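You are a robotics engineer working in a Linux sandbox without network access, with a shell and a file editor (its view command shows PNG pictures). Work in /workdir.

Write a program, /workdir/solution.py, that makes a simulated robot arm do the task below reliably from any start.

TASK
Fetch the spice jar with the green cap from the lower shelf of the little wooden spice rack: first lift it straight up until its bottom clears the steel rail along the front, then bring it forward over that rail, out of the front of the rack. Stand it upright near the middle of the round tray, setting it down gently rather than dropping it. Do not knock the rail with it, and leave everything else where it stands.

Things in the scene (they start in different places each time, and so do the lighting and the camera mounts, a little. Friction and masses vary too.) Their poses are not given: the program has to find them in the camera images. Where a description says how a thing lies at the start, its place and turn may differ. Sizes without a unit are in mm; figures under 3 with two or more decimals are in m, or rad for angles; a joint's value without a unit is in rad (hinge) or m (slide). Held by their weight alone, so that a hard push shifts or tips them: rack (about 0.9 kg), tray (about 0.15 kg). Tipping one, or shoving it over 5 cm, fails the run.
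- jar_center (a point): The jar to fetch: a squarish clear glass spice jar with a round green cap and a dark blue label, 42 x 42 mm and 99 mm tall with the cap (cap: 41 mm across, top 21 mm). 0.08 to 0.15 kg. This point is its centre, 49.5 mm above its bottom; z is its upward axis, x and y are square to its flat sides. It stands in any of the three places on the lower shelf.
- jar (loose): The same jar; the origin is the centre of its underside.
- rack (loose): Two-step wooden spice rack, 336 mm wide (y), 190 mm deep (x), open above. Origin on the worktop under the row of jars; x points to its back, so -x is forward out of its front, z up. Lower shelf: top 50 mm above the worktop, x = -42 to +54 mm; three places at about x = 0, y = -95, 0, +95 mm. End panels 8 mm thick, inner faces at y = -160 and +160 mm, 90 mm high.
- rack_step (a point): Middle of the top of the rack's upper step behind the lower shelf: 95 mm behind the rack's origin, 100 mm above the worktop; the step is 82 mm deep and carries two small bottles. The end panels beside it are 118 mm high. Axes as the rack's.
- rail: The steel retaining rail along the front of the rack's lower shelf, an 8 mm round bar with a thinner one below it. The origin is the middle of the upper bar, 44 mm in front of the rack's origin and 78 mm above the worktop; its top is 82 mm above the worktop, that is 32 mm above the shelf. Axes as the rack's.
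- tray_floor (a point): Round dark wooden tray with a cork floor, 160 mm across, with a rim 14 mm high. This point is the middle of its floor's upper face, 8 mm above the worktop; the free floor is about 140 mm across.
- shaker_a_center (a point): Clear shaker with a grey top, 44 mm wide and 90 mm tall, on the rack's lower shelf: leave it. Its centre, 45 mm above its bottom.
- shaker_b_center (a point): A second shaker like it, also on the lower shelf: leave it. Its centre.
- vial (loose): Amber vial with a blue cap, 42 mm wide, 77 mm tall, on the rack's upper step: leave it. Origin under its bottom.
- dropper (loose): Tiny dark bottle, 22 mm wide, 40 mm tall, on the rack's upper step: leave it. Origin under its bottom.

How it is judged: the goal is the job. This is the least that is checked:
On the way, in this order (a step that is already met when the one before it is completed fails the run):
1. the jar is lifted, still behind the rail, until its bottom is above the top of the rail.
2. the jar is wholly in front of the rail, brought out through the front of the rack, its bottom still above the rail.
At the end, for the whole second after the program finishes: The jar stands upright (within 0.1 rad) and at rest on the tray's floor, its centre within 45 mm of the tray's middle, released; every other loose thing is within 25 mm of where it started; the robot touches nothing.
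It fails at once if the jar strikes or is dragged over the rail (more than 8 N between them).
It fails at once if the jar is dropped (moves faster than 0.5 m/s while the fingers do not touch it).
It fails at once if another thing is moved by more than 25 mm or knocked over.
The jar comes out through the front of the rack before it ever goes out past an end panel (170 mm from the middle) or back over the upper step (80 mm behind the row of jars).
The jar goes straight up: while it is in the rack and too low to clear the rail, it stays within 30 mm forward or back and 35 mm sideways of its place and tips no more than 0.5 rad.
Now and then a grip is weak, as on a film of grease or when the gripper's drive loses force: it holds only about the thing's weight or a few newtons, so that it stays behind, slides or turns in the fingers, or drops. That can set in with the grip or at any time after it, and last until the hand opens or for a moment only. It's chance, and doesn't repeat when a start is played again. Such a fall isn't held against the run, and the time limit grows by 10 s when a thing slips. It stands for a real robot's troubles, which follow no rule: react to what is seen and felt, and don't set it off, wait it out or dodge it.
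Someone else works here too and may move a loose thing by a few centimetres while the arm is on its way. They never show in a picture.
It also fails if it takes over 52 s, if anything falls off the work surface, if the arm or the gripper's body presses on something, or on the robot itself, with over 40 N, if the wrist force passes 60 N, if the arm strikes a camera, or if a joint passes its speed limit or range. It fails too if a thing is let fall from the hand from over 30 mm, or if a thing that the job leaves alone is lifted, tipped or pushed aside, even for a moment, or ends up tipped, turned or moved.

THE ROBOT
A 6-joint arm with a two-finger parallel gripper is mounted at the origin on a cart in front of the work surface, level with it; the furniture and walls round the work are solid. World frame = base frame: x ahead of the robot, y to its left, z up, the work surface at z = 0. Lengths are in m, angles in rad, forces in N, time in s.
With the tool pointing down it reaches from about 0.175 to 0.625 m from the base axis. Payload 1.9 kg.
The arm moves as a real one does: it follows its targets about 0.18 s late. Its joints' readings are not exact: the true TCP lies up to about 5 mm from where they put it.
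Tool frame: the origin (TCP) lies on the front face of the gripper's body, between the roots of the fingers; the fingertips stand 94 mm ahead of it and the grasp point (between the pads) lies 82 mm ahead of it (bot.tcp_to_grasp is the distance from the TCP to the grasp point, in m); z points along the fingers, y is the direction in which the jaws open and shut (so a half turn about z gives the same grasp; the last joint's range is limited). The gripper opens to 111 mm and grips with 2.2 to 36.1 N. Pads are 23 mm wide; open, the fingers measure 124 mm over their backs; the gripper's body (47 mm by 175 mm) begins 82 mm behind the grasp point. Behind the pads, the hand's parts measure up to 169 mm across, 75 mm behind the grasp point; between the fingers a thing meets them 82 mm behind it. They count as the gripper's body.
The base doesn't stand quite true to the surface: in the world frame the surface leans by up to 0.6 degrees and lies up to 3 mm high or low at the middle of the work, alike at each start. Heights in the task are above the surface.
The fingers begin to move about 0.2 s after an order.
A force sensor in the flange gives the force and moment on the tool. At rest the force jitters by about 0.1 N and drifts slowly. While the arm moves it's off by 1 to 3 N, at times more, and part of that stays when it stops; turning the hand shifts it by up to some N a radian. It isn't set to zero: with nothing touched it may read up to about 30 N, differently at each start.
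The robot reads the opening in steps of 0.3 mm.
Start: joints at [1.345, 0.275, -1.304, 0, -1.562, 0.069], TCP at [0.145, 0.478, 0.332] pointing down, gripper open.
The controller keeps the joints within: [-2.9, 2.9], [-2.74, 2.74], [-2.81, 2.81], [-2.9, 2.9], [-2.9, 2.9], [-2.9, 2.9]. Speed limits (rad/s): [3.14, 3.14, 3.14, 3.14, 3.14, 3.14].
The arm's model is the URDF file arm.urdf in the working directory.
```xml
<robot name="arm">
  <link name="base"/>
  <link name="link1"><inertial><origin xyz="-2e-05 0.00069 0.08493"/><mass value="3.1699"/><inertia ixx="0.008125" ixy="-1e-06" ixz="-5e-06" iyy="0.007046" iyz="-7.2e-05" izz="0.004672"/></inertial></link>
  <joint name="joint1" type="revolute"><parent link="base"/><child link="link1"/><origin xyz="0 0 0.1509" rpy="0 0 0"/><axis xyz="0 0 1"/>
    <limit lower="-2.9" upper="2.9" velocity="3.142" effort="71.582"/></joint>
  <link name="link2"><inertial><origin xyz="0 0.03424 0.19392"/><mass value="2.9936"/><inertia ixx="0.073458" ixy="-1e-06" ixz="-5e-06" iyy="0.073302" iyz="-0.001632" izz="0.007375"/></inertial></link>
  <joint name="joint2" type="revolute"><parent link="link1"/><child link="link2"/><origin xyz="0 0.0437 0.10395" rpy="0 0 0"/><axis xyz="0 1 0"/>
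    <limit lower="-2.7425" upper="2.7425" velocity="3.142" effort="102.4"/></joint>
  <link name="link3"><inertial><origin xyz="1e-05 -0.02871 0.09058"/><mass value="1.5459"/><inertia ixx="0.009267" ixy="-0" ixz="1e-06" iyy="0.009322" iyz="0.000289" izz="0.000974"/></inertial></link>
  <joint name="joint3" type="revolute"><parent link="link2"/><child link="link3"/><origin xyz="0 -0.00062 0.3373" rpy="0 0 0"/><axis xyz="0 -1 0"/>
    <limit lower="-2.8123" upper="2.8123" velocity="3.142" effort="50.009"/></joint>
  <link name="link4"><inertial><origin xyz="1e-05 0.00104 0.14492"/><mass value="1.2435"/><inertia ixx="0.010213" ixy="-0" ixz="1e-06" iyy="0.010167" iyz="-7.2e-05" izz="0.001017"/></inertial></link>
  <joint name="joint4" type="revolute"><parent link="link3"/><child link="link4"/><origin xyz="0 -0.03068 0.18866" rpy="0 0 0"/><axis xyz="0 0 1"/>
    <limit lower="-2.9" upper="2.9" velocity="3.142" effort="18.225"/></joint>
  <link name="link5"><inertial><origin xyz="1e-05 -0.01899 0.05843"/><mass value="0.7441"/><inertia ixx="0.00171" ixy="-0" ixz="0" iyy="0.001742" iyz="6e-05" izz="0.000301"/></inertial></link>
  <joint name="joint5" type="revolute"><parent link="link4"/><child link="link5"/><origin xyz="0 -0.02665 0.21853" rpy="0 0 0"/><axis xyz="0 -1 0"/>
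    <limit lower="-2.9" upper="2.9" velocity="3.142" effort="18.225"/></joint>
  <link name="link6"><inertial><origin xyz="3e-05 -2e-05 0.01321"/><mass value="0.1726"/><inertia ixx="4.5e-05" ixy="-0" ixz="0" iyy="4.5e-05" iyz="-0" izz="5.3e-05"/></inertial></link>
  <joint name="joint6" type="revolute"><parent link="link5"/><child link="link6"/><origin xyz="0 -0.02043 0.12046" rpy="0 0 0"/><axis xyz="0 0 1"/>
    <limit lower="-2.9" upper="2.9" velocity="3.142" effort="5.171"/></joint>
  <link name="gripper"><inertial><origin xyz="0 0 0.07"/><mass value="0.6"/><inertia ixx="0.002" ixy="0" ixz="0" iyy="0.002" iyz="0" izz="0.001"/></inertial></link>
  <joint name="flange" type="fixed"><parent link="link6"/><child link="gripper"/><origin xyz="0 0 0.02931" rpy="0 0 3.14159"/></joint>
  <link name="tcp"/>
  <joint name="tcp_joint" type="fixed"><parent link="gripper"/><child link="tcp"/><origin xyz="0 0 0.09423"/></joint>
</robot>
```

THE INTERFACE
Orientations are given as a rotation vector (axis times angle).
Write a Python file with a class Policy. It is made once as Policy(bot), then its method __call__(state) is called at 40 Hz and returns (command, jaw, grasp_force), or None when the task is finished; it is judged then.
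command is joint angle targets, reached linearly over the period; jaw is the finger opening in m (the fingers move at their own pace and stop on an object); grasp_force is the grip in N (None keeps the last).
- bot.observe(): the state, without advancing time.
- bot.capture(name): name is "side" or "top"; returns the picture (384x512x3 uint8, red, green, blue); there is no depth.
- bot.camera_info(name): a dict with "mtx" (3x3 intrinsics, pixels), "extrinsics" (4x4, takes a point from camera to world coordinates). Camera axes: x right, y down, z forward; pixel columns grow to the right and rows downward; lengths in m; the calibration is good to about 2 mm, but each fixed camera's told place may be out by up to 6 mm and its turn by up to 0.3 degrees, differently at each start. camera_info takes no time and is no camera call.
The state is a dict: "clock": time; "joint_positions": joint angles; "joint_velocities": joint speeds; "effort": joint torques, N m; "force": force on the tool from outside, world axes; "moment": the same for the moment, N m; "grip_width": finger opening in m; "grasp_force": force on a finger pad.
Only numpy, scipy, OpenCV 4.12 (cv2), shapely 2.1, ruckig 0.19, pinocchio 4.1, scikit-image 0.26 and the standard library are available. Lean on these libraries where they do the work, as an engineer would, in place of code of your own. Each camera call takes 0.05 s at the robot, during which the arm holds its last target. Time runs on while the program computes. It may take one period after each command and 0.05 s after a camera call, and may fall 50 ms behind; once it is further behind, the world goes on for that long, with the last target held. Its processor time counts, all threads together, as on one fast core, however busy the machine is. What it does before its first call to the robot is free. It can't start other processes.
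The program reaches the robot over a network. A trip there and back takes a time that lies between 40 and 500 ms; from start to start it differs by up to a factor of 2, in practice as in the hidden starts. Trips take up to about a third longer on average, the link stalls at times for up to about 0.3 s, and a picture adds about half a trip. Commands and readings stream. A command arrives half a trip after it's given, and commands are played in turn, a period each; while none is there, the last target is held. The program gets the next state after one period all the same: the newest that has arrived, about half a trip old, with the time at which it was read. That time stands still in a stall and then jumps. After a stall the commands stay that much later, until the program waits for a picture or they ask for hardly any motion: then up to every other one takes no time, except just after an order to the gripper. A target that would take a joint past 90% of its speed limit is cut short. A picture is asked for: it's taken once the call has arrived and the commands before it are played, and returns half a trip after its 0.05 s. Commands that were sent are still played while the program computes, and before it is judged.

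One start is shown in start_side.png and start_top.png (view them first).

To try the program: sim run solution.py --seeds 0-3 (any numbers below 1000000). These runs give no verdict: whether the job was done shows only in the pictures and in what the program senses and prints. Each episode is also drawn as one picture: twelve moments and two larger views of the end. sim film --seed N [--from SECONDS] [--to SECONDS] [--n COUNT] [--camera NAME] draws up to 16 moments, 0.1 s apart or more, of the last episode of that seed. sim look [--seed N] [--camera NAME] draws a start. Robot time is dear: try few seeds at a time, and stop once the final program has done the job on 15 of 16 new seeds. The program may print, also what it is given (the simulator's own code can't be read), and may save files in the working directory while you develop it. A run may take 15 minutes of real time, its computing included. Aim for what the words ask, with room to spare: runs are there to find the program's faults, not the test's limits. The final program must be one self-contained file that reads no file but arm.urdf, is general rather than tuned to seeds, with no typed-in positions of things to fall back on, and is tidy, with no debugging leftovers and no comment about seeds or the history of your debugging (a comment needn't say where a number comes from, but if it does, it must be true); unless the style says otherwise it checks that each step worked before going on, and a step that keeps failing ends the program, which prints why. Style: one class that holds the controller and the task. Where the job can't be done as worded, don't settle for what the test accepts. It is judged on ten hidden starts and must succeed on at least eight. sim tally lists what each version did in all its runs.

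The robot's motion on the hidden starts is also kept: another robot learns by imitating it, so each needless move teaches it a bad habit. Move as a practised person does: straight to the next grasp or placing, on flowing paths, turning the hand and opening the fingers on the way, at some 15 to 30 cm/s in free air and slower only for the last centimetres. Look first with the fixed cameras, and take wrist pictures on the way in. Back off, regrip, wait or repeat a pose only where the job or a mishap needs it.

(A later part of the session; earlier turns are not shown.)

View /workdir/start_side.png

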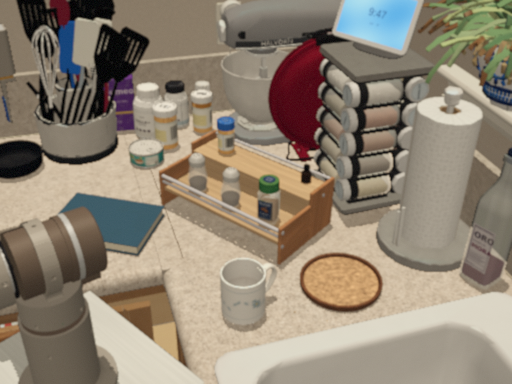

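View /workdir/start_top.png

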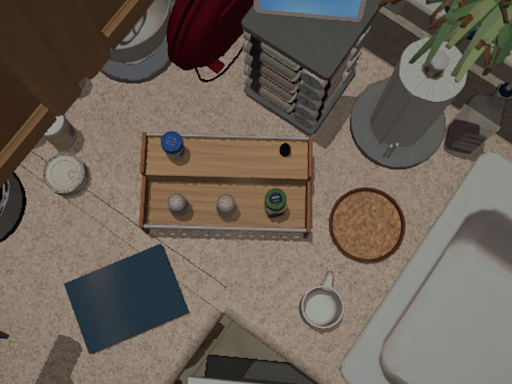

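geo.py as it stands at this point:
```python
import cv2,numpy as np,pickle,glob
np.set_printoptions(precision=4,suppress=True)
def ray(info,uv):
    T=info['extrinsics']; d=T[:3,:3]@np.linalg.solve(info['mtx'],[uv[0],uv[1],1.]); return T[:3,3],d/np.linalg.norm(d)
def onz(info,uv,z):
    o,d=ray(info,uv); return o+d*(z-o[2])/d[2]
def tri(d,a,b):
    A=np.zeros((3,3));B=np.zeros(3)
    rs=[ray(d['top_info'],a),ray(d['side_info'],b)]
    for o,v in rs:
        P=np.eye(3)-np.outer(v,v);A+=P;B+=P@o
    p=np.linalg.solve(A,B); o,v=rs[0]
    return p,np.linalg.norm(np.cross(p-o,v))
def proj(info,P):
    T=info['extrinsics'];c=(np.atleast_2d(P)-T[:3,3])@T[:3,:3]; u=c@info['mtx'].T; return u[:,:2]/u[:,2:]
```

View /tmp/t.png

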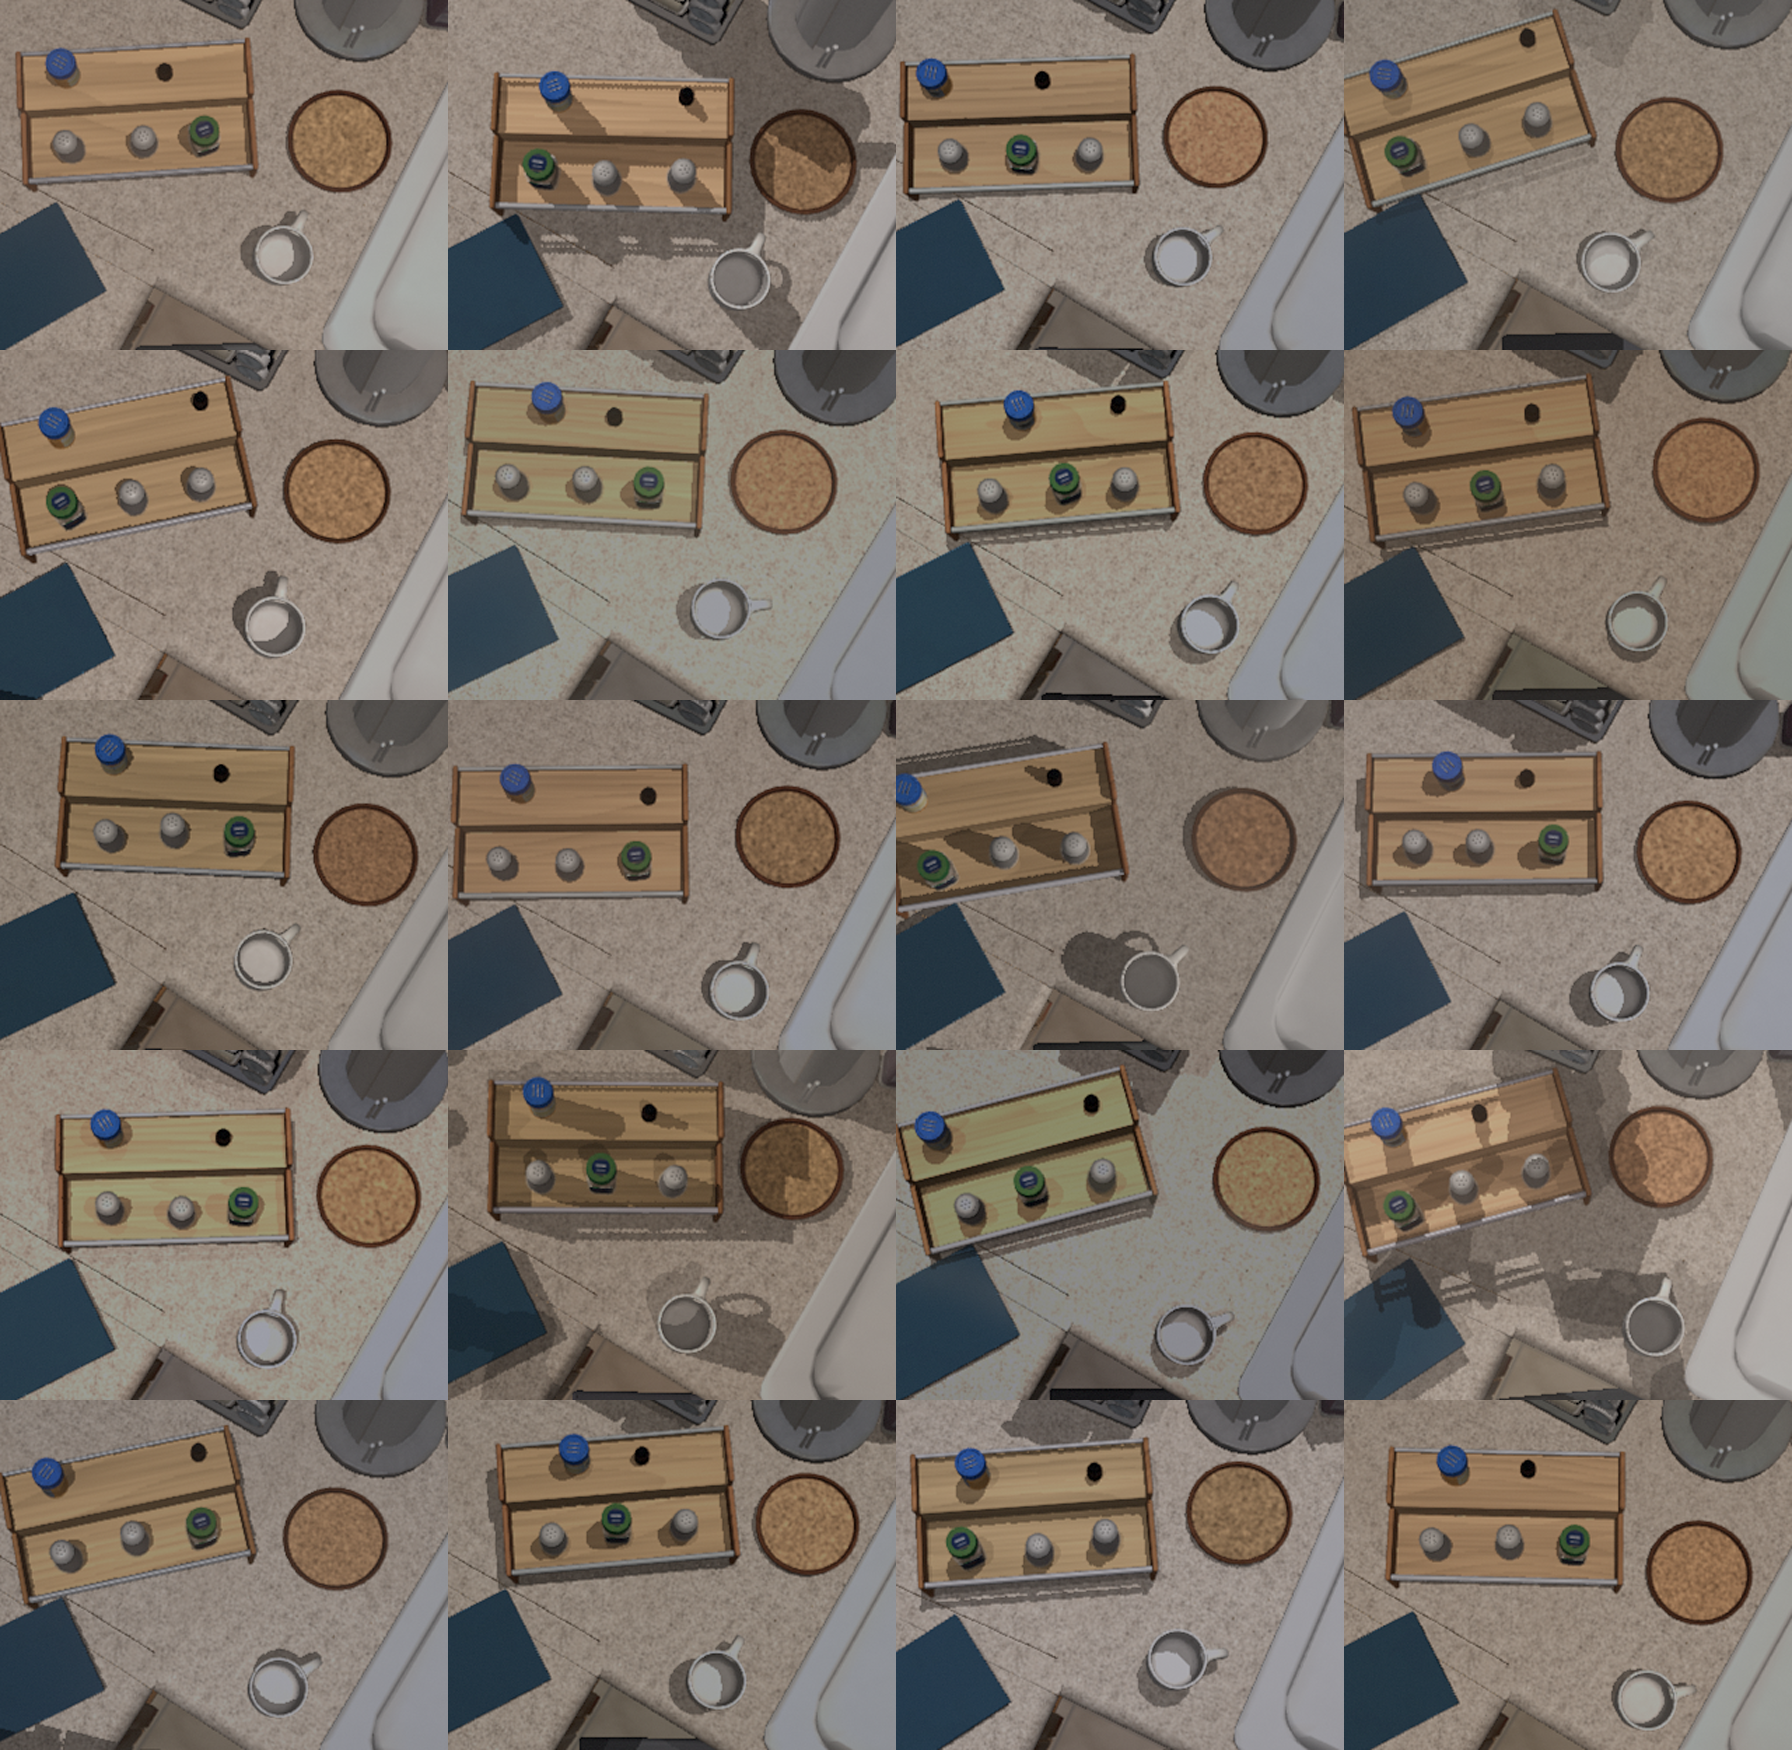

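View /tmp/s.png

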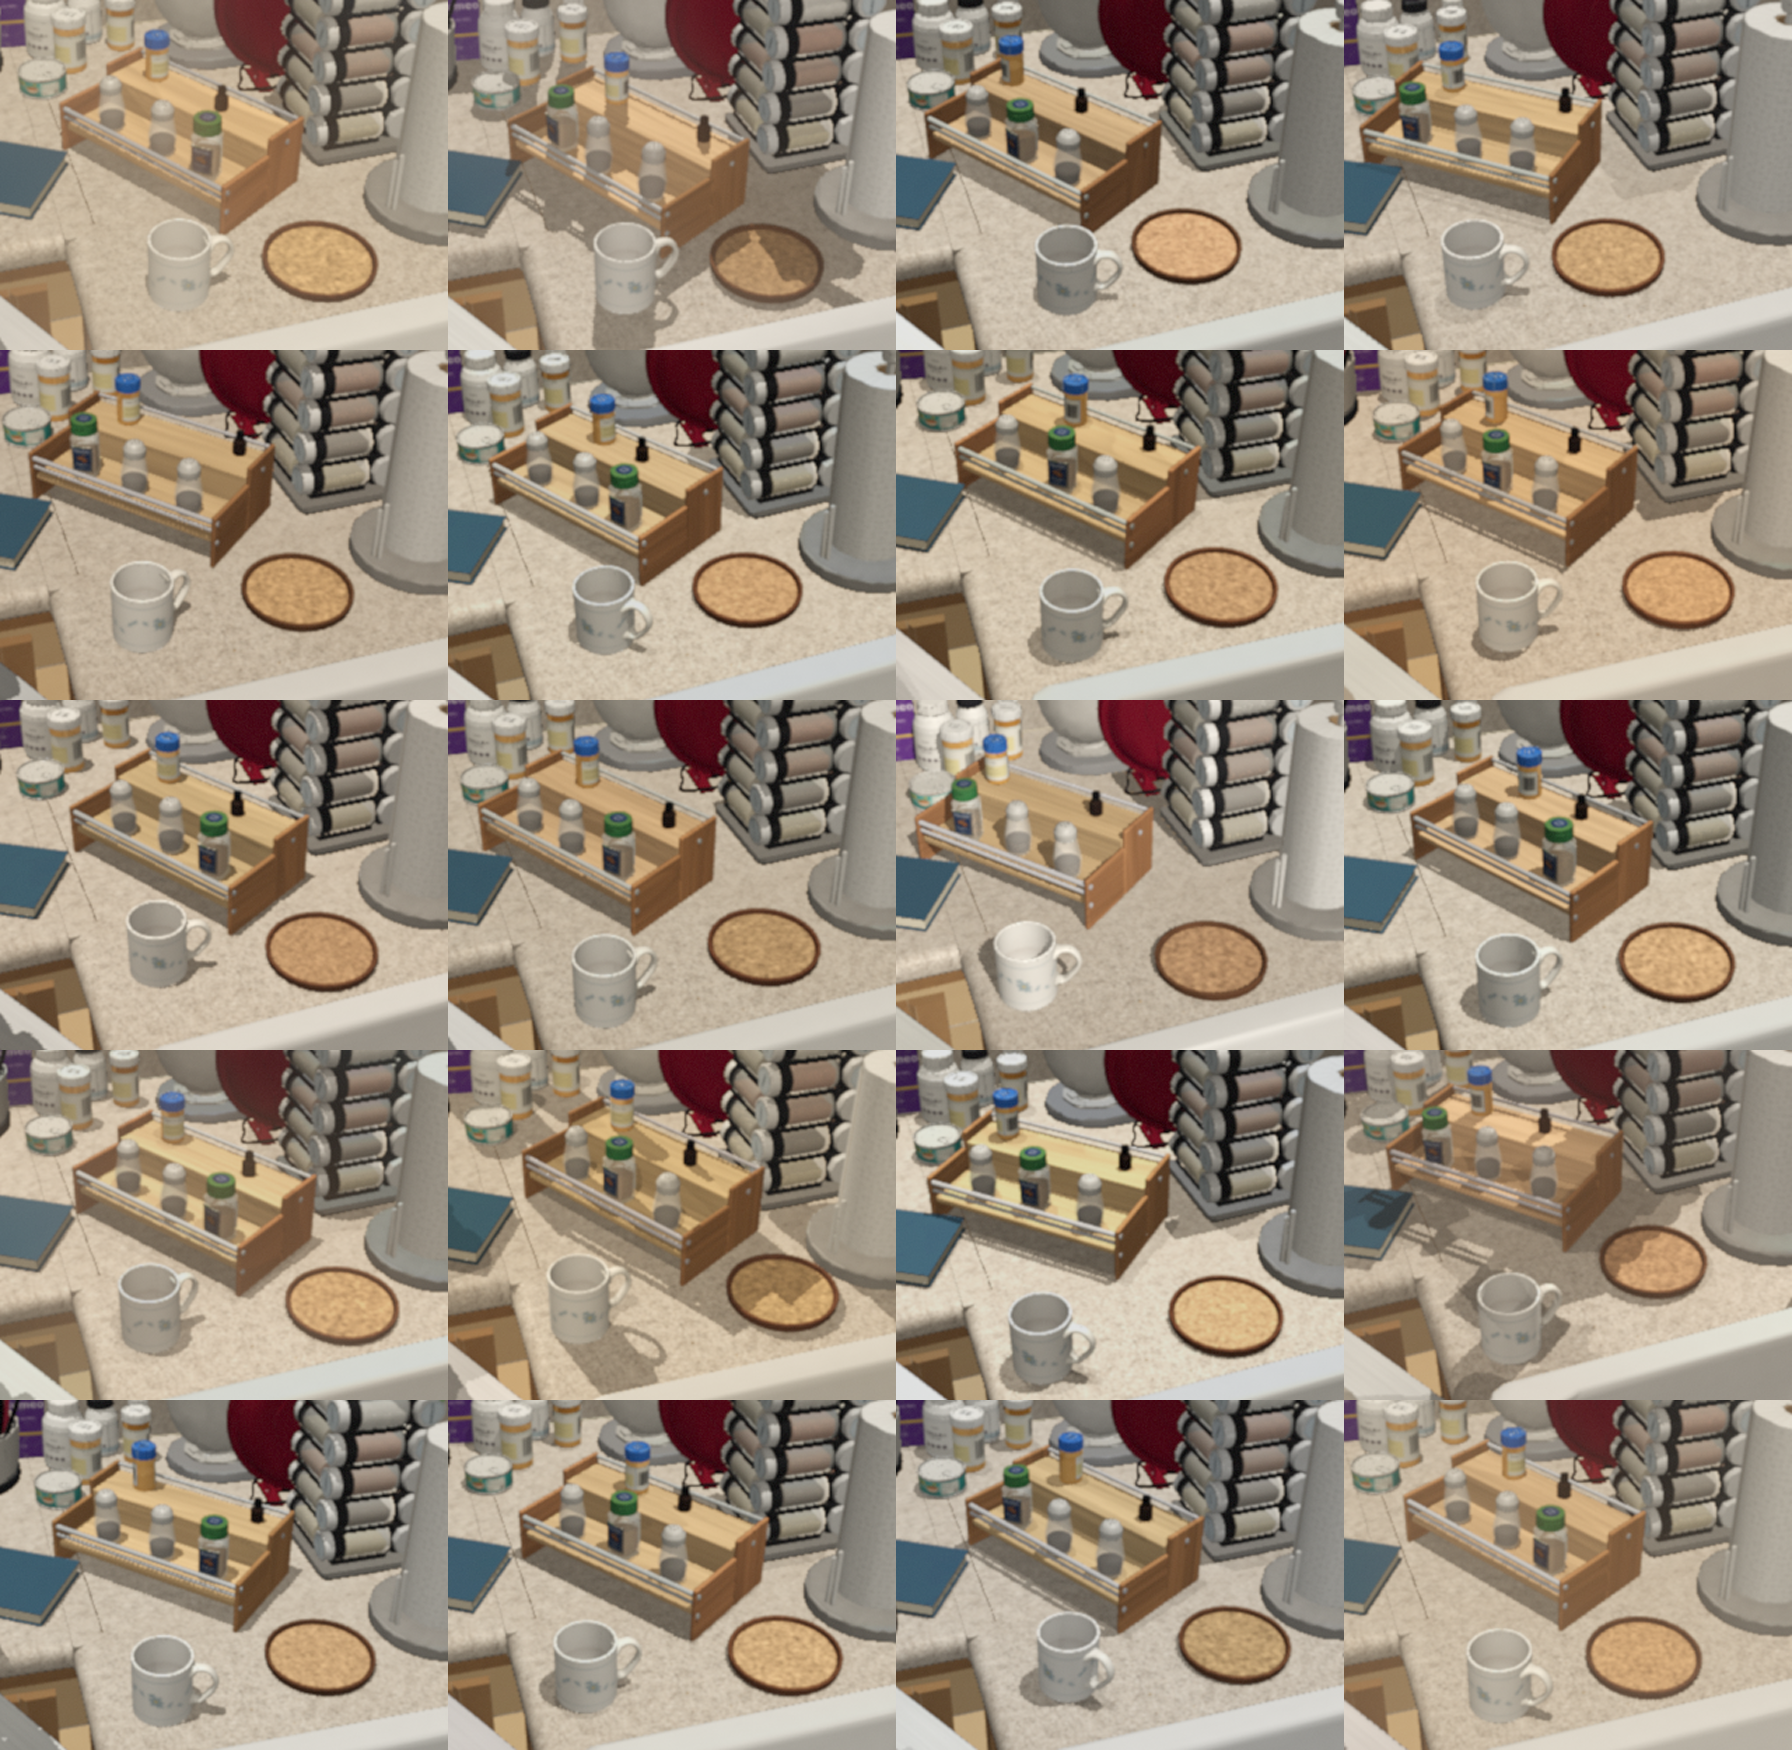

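```bash
cd /workdir; python3 - <<'E'
import cv2,numpy as np
def feat(im):
    f=cv2.GaussianBlur(im.astype(np.float32),(0,0),.7)+4
    b,g,r=np.log(f).transpose(2,0,1)
    w=(r+g)/2-b; gr=g-r
    w0=np.median(w[100:350,110:430]); g0=np.median(gr[100:350,110:430])
    green=np.minimum(g-r-g0*.5,g-b)
    return np.dstack([np.clip(green*600,0,255)*0,np.clip(green*600,0,255),np.clip((w-w0)*500,0,255)]).astype(np.uint8)
for c in ('top','side'):
    T=[cv2.resize(feat(cv2.imread('/workdir/looks/%s_%d.png'%(c,s))),None,fx=.9,fy=.9,interpolation=cv2.INTER_AREA) for s in range(10,30)]
    cv2.imwrite('/tmp/%s.png'%c,np.vstack([np.hstack(T[i:i+4]) for i in range(0,20,4)]))
E
```

View /tmp/top.png

View /tmp/side.png

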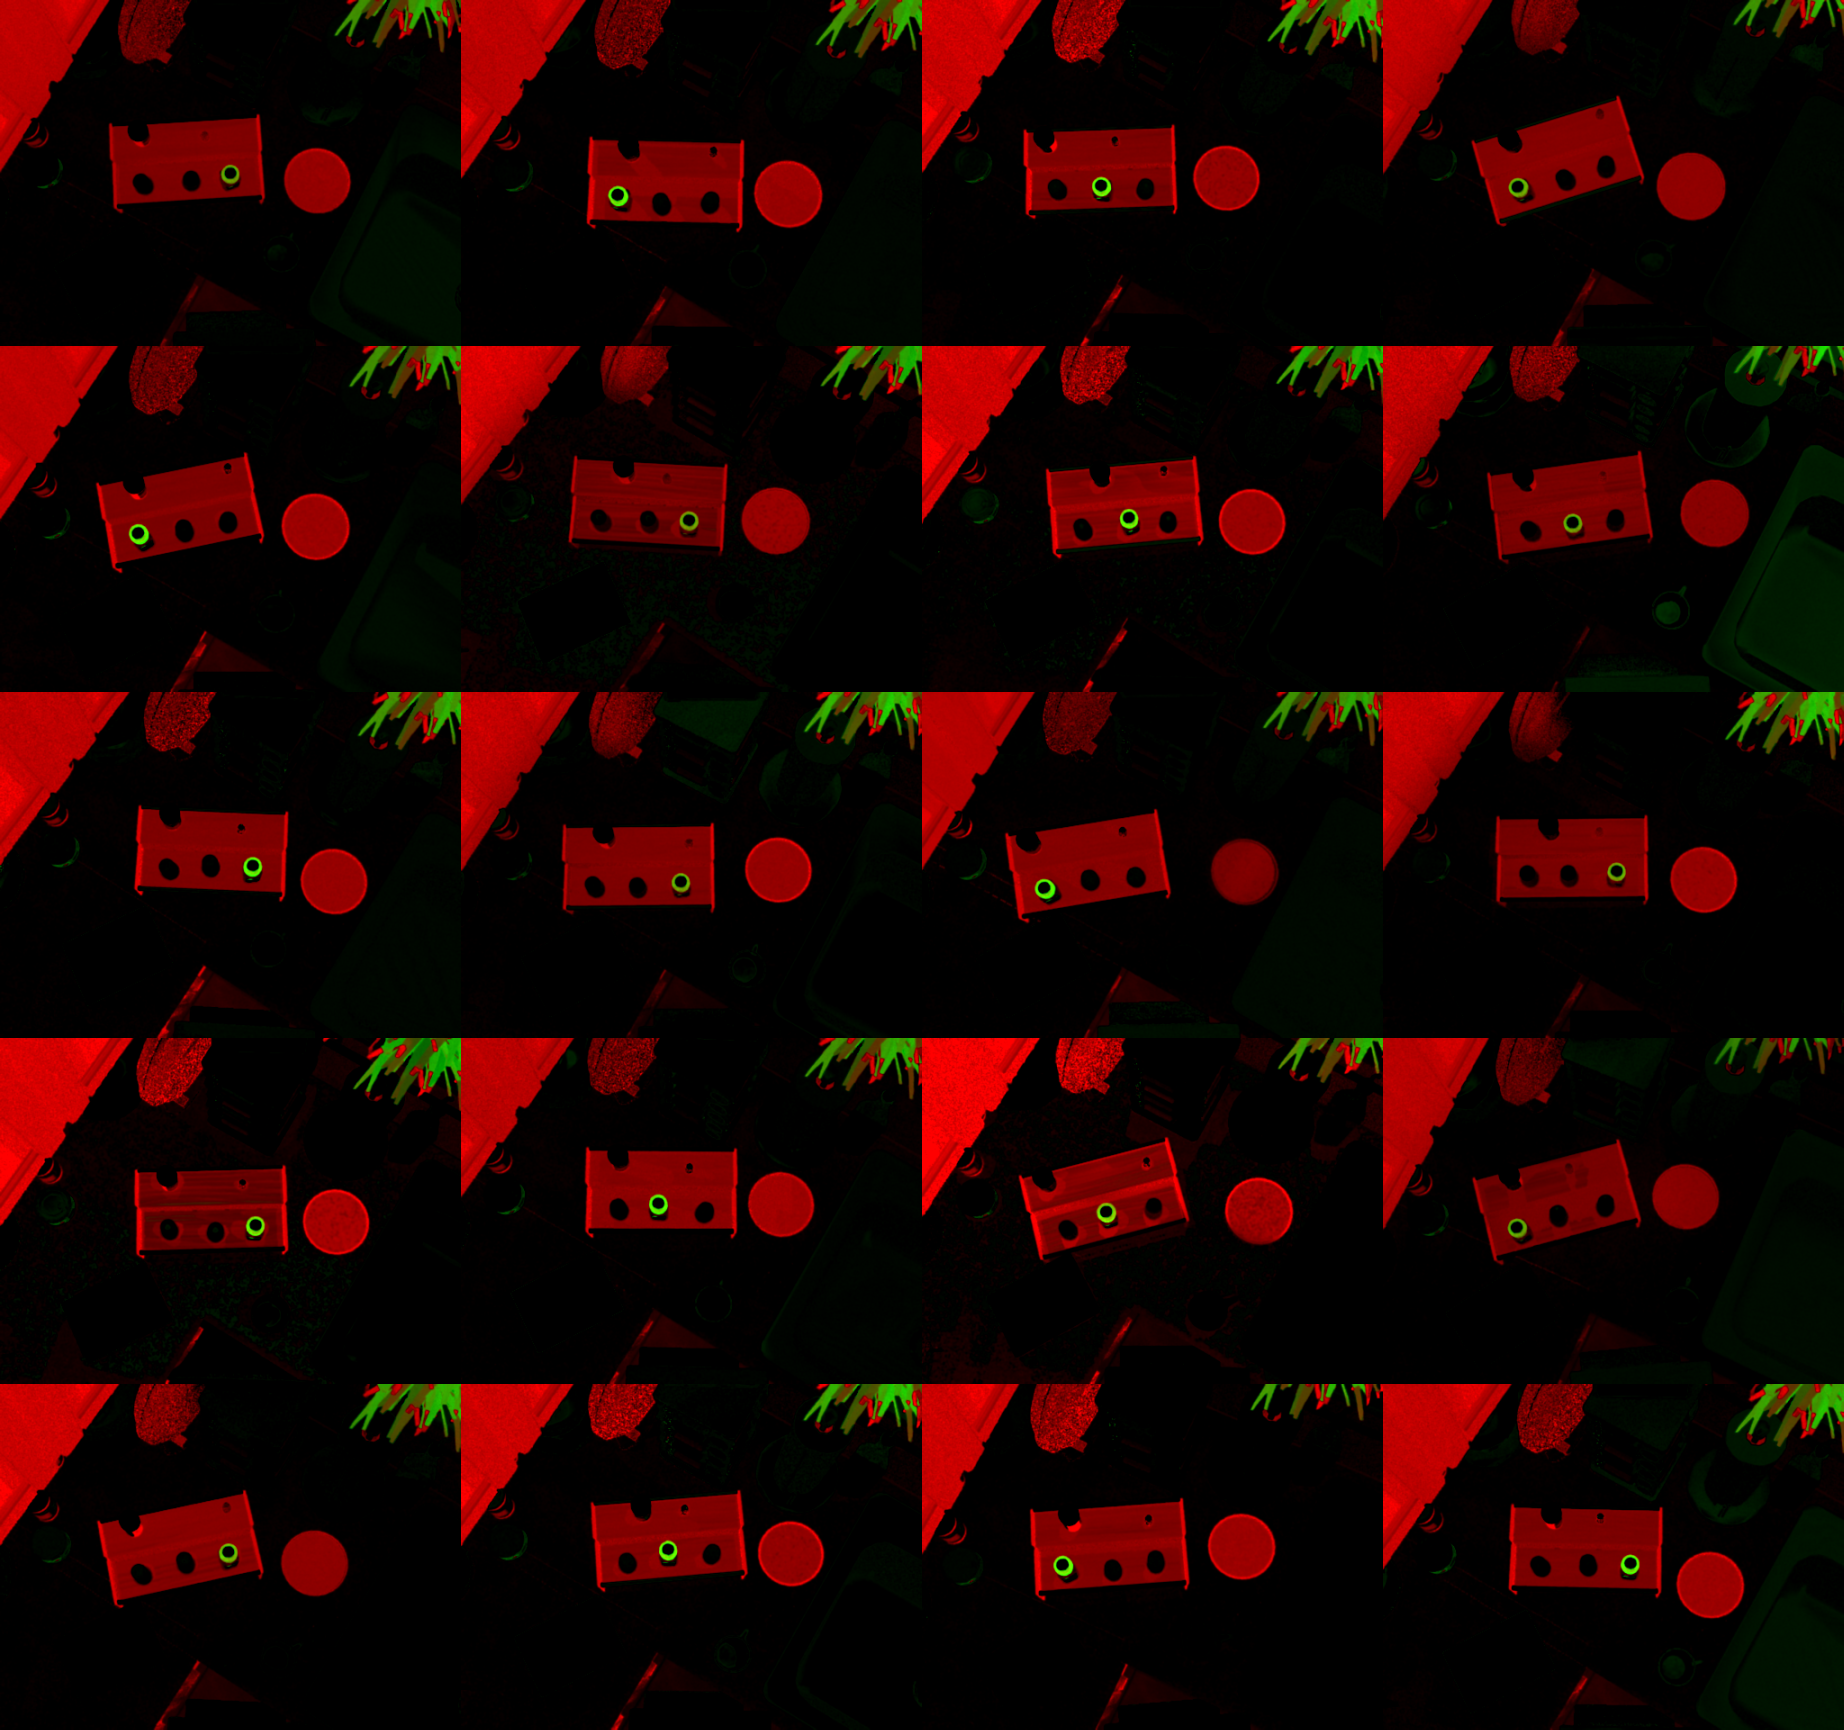

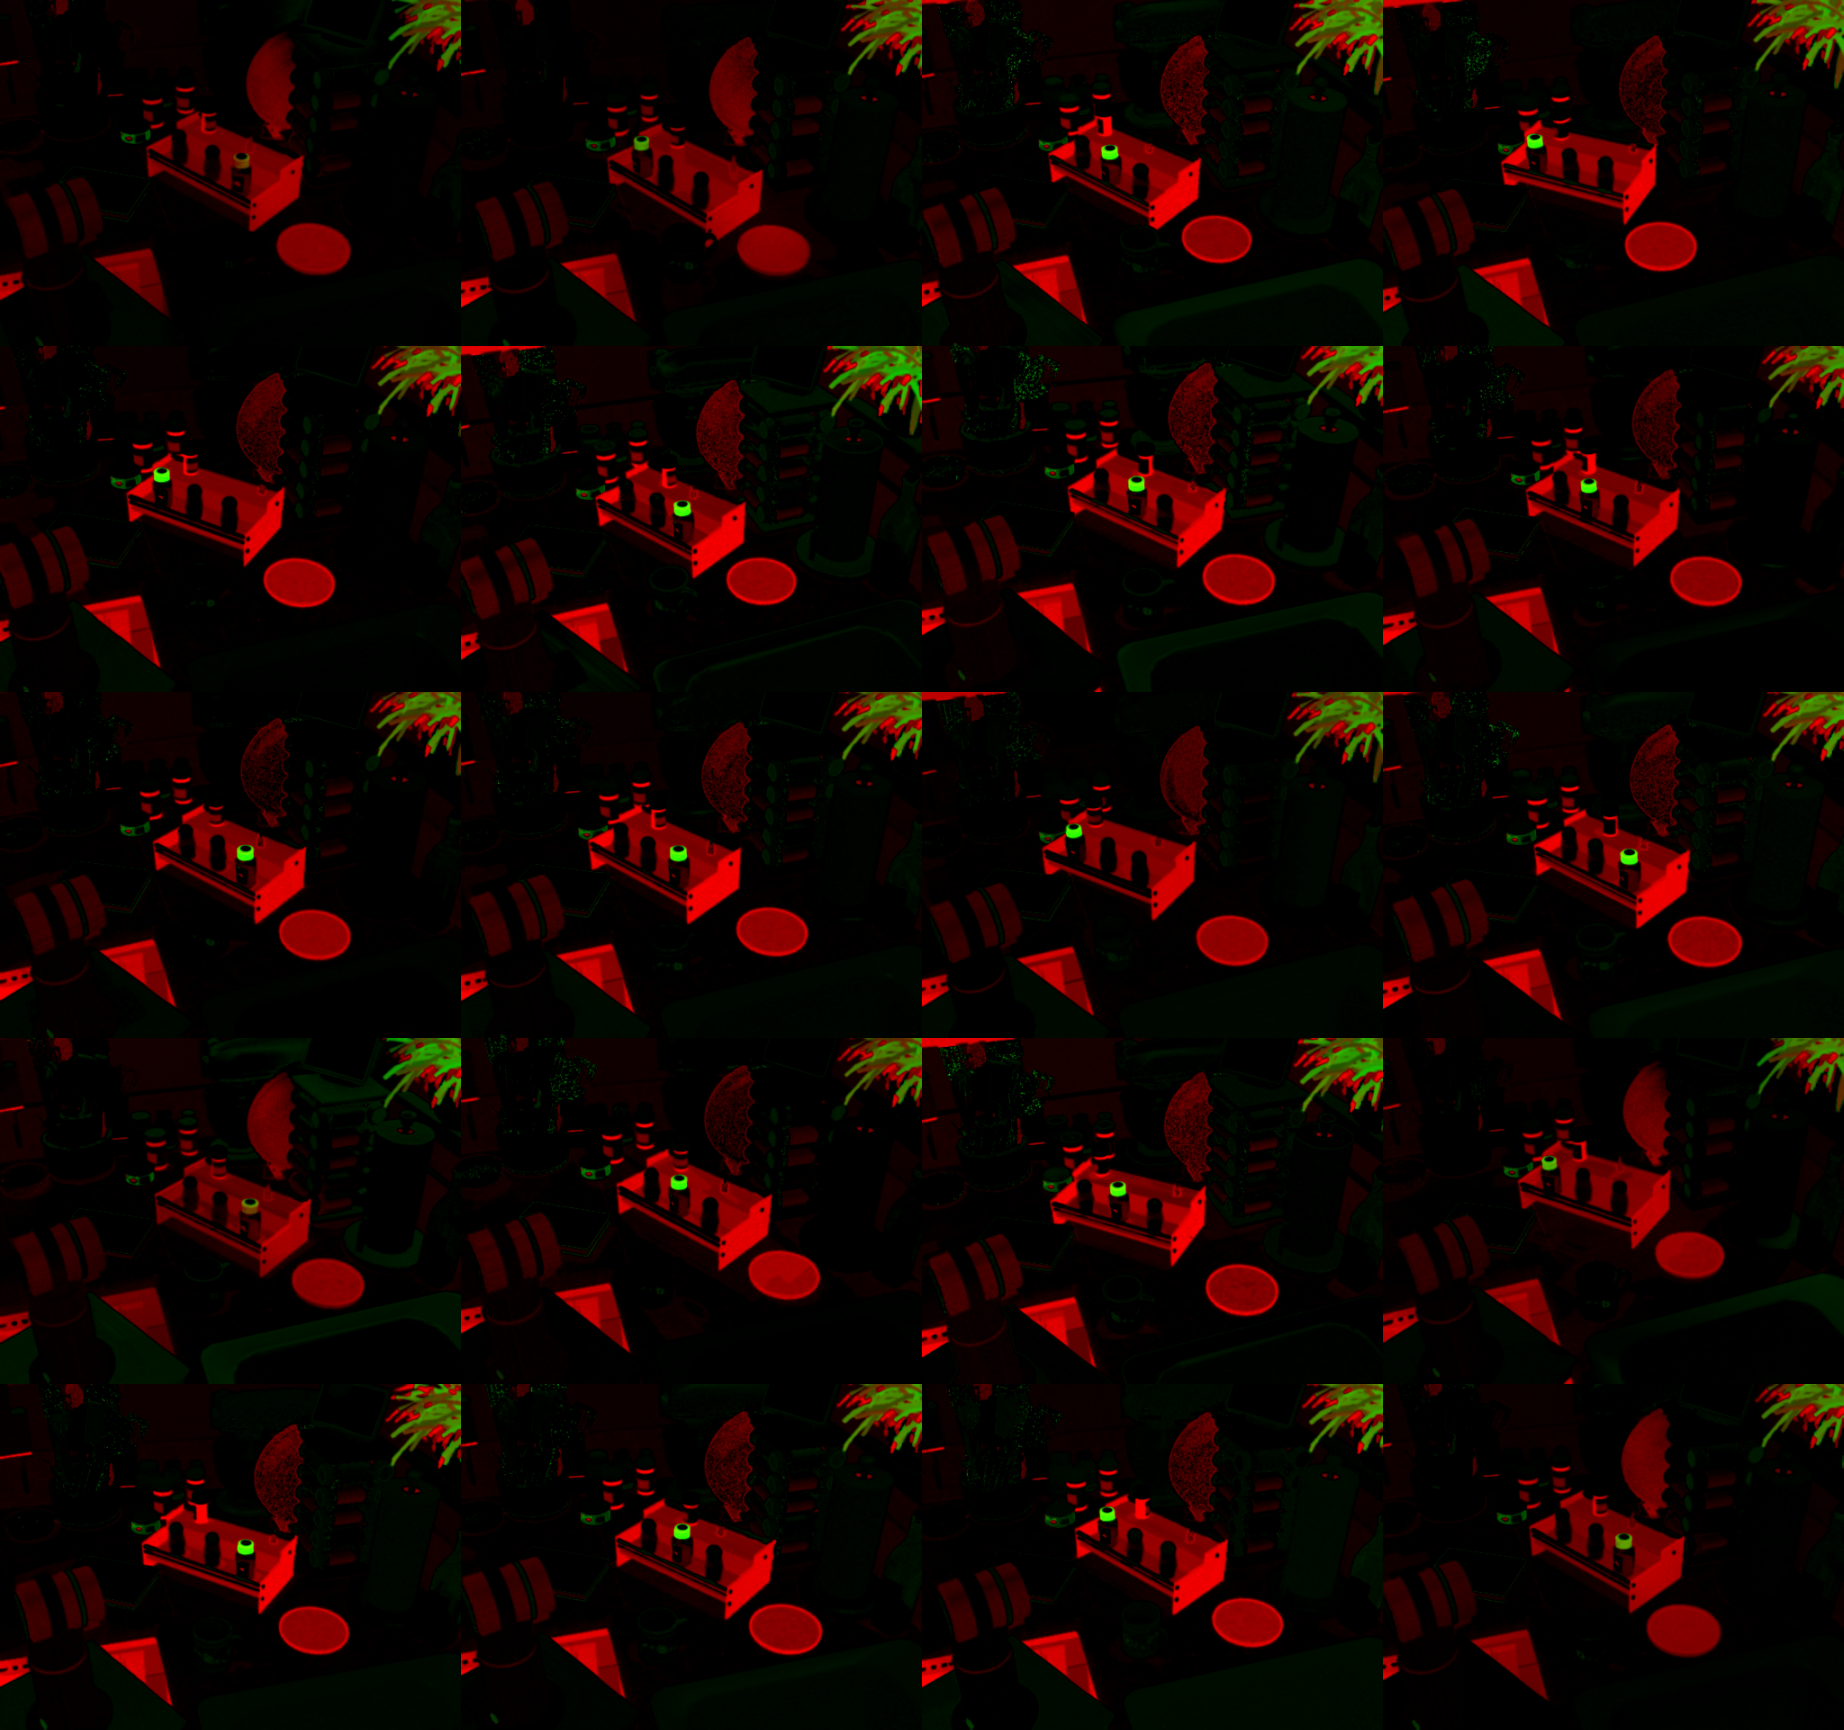

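```bash
cd /workdir; python3 - <<'E'
from geo import *
d=pickle.load(open('data/c3_63535165.pkl','rb'))
f=lambda p:(np.array(p)-1)/3
print('mug rim',tri(d,f((1006,906)),f((724,796))))
print('cap top',tri(d,f((838,617)),f((776,526))))
print('towel',tri(d,f((1263,150)),f((1312,277))))
print('rack FR top',tri(d,f((937,716)),f((800,668))))
print('rack BR top',tri(d,f((940,428)),f((975,521))))
print('rack FL top',tri(d,f((432,710)),f((467,502))))
print('rack BL top',tri(d,f((437,422)),f((633,385))))
print('step R',tri(d,f((938,555)),f((902,570))))
print('book',tri(d,f((599,941)),f((418,722))))
import pinocchio as pin
m=pin.buildModelFromUrdf('arm.urdf');D=m.createData();fid=m.getFrameId('tcp')
for q in ([1.345,0.275,-1.304,0,-1.562,0.069],[1.3454,0.2751,-1.3166,0.0021,-1.5622,0.0694]):
    pin.framesForwardKinematics(m,D,np.array(q));print(D.oMf[fid]); print([D.oMi[i].translation for i in range(1,7)])
T=[]
for s in range(10,30):
    im=cv2.imread('looks/top_%d.png'%s); b,g,r=np.log(im.astype(np.float32)+4).transpose(2,0,1)
    G=cv2.GaussianBlur(np.minimum(g-r,g-b),(0,0),6); G[:120]=0
    v,u=np.unravel_index(G.argmax(),G.shape)
    T.append(cv2.resize(im[v-16:v+24,u-20:u+20],None,fx=8,fy=8,interpolation=cv2.INTER_CUBIC))
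cv2.imwrite('/tmp/t.png',cv2.convertScaleAbs(np.vstack([np.hstack(T[i:i+5]) for i in range(0,20,5)]),alpha=1.5))
E
```

View /tmp/t.png

```text
mug rim (array([ 0.2965, -0.0927,  0.0819]), np.float64(0.00203860153889408))
cap top (array([0.4726, 0.0147, 0.144 ]), np.float64(0.0028549793487516674))
towel (array([ 0.7137, -0.2271,  0.3027]), np.float64(0.0026257940522834175))
rack FR top (array([ 0.4177, -0.0505,  0.0881]), np.float64(0.0026259955584377655))
rack BR top (array([ 0.6043, -0.0542,  0.1111]), np.float64(0.0033462062905551845))
rack FL top (array([0.4236, 0.2766, 0.0891]), np.float64(0.00203426866471836))
rack BL top (array([0.6081, 0.2778, 0.1114]), np.float64(0.006132576269336742))
step R (array([ 0.5203, -0.0524,  0.1116]), np.float64(0.001413134112697068))
book (array([0.2772, 0.1723, 0.0222]), np.float64(0.0022426553175603522))
  R =
    0.290542     0.956862  0.000132685
    0.956862    -0.290542   0.00057761
 0.000591243 -4.08591e-05           -1
  p = 0.145498 0.478485 0.332136

[array([0.    , 0.    , 0.1509]), array([-0.0426,  0.0098,  0.2549]), array([-0.0215,  0.0989,  0.5795]), array([0.0507, 0.2759, 0.5779]), array([0.1256, 0.4829, 0.5761]), array([0.1455, 0.4784, 0.4557])]
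  R =
   0.290542     0.95685 -0.00479733
   0.956782   -0.290579  -0.0115264
  -0.012423 -0.00124109   -0.999922
  p = 0.144093 0.475546 0.326876

[array([0.    , 0.    , 0.1509]), array([-0.0426,  0.0098,  0.2549]), array([-0.0215,  0.0989,  0.5795]), array([0.0505, 0.2759, 0.5755]), array([0.1254, 0.4829, 0.5709]), array([0.1447, 0.477 , 0.4504])]
Traceback (most recent call last):
  File "<stdin>", line 22, in <module>
cv2.error: OpenCV(4.12.0) /io/opencv/modules/imgproc/src/resize.cpp:4208: error: (-215:Assertion failed) !ssize.empty() in function 'resize'
```

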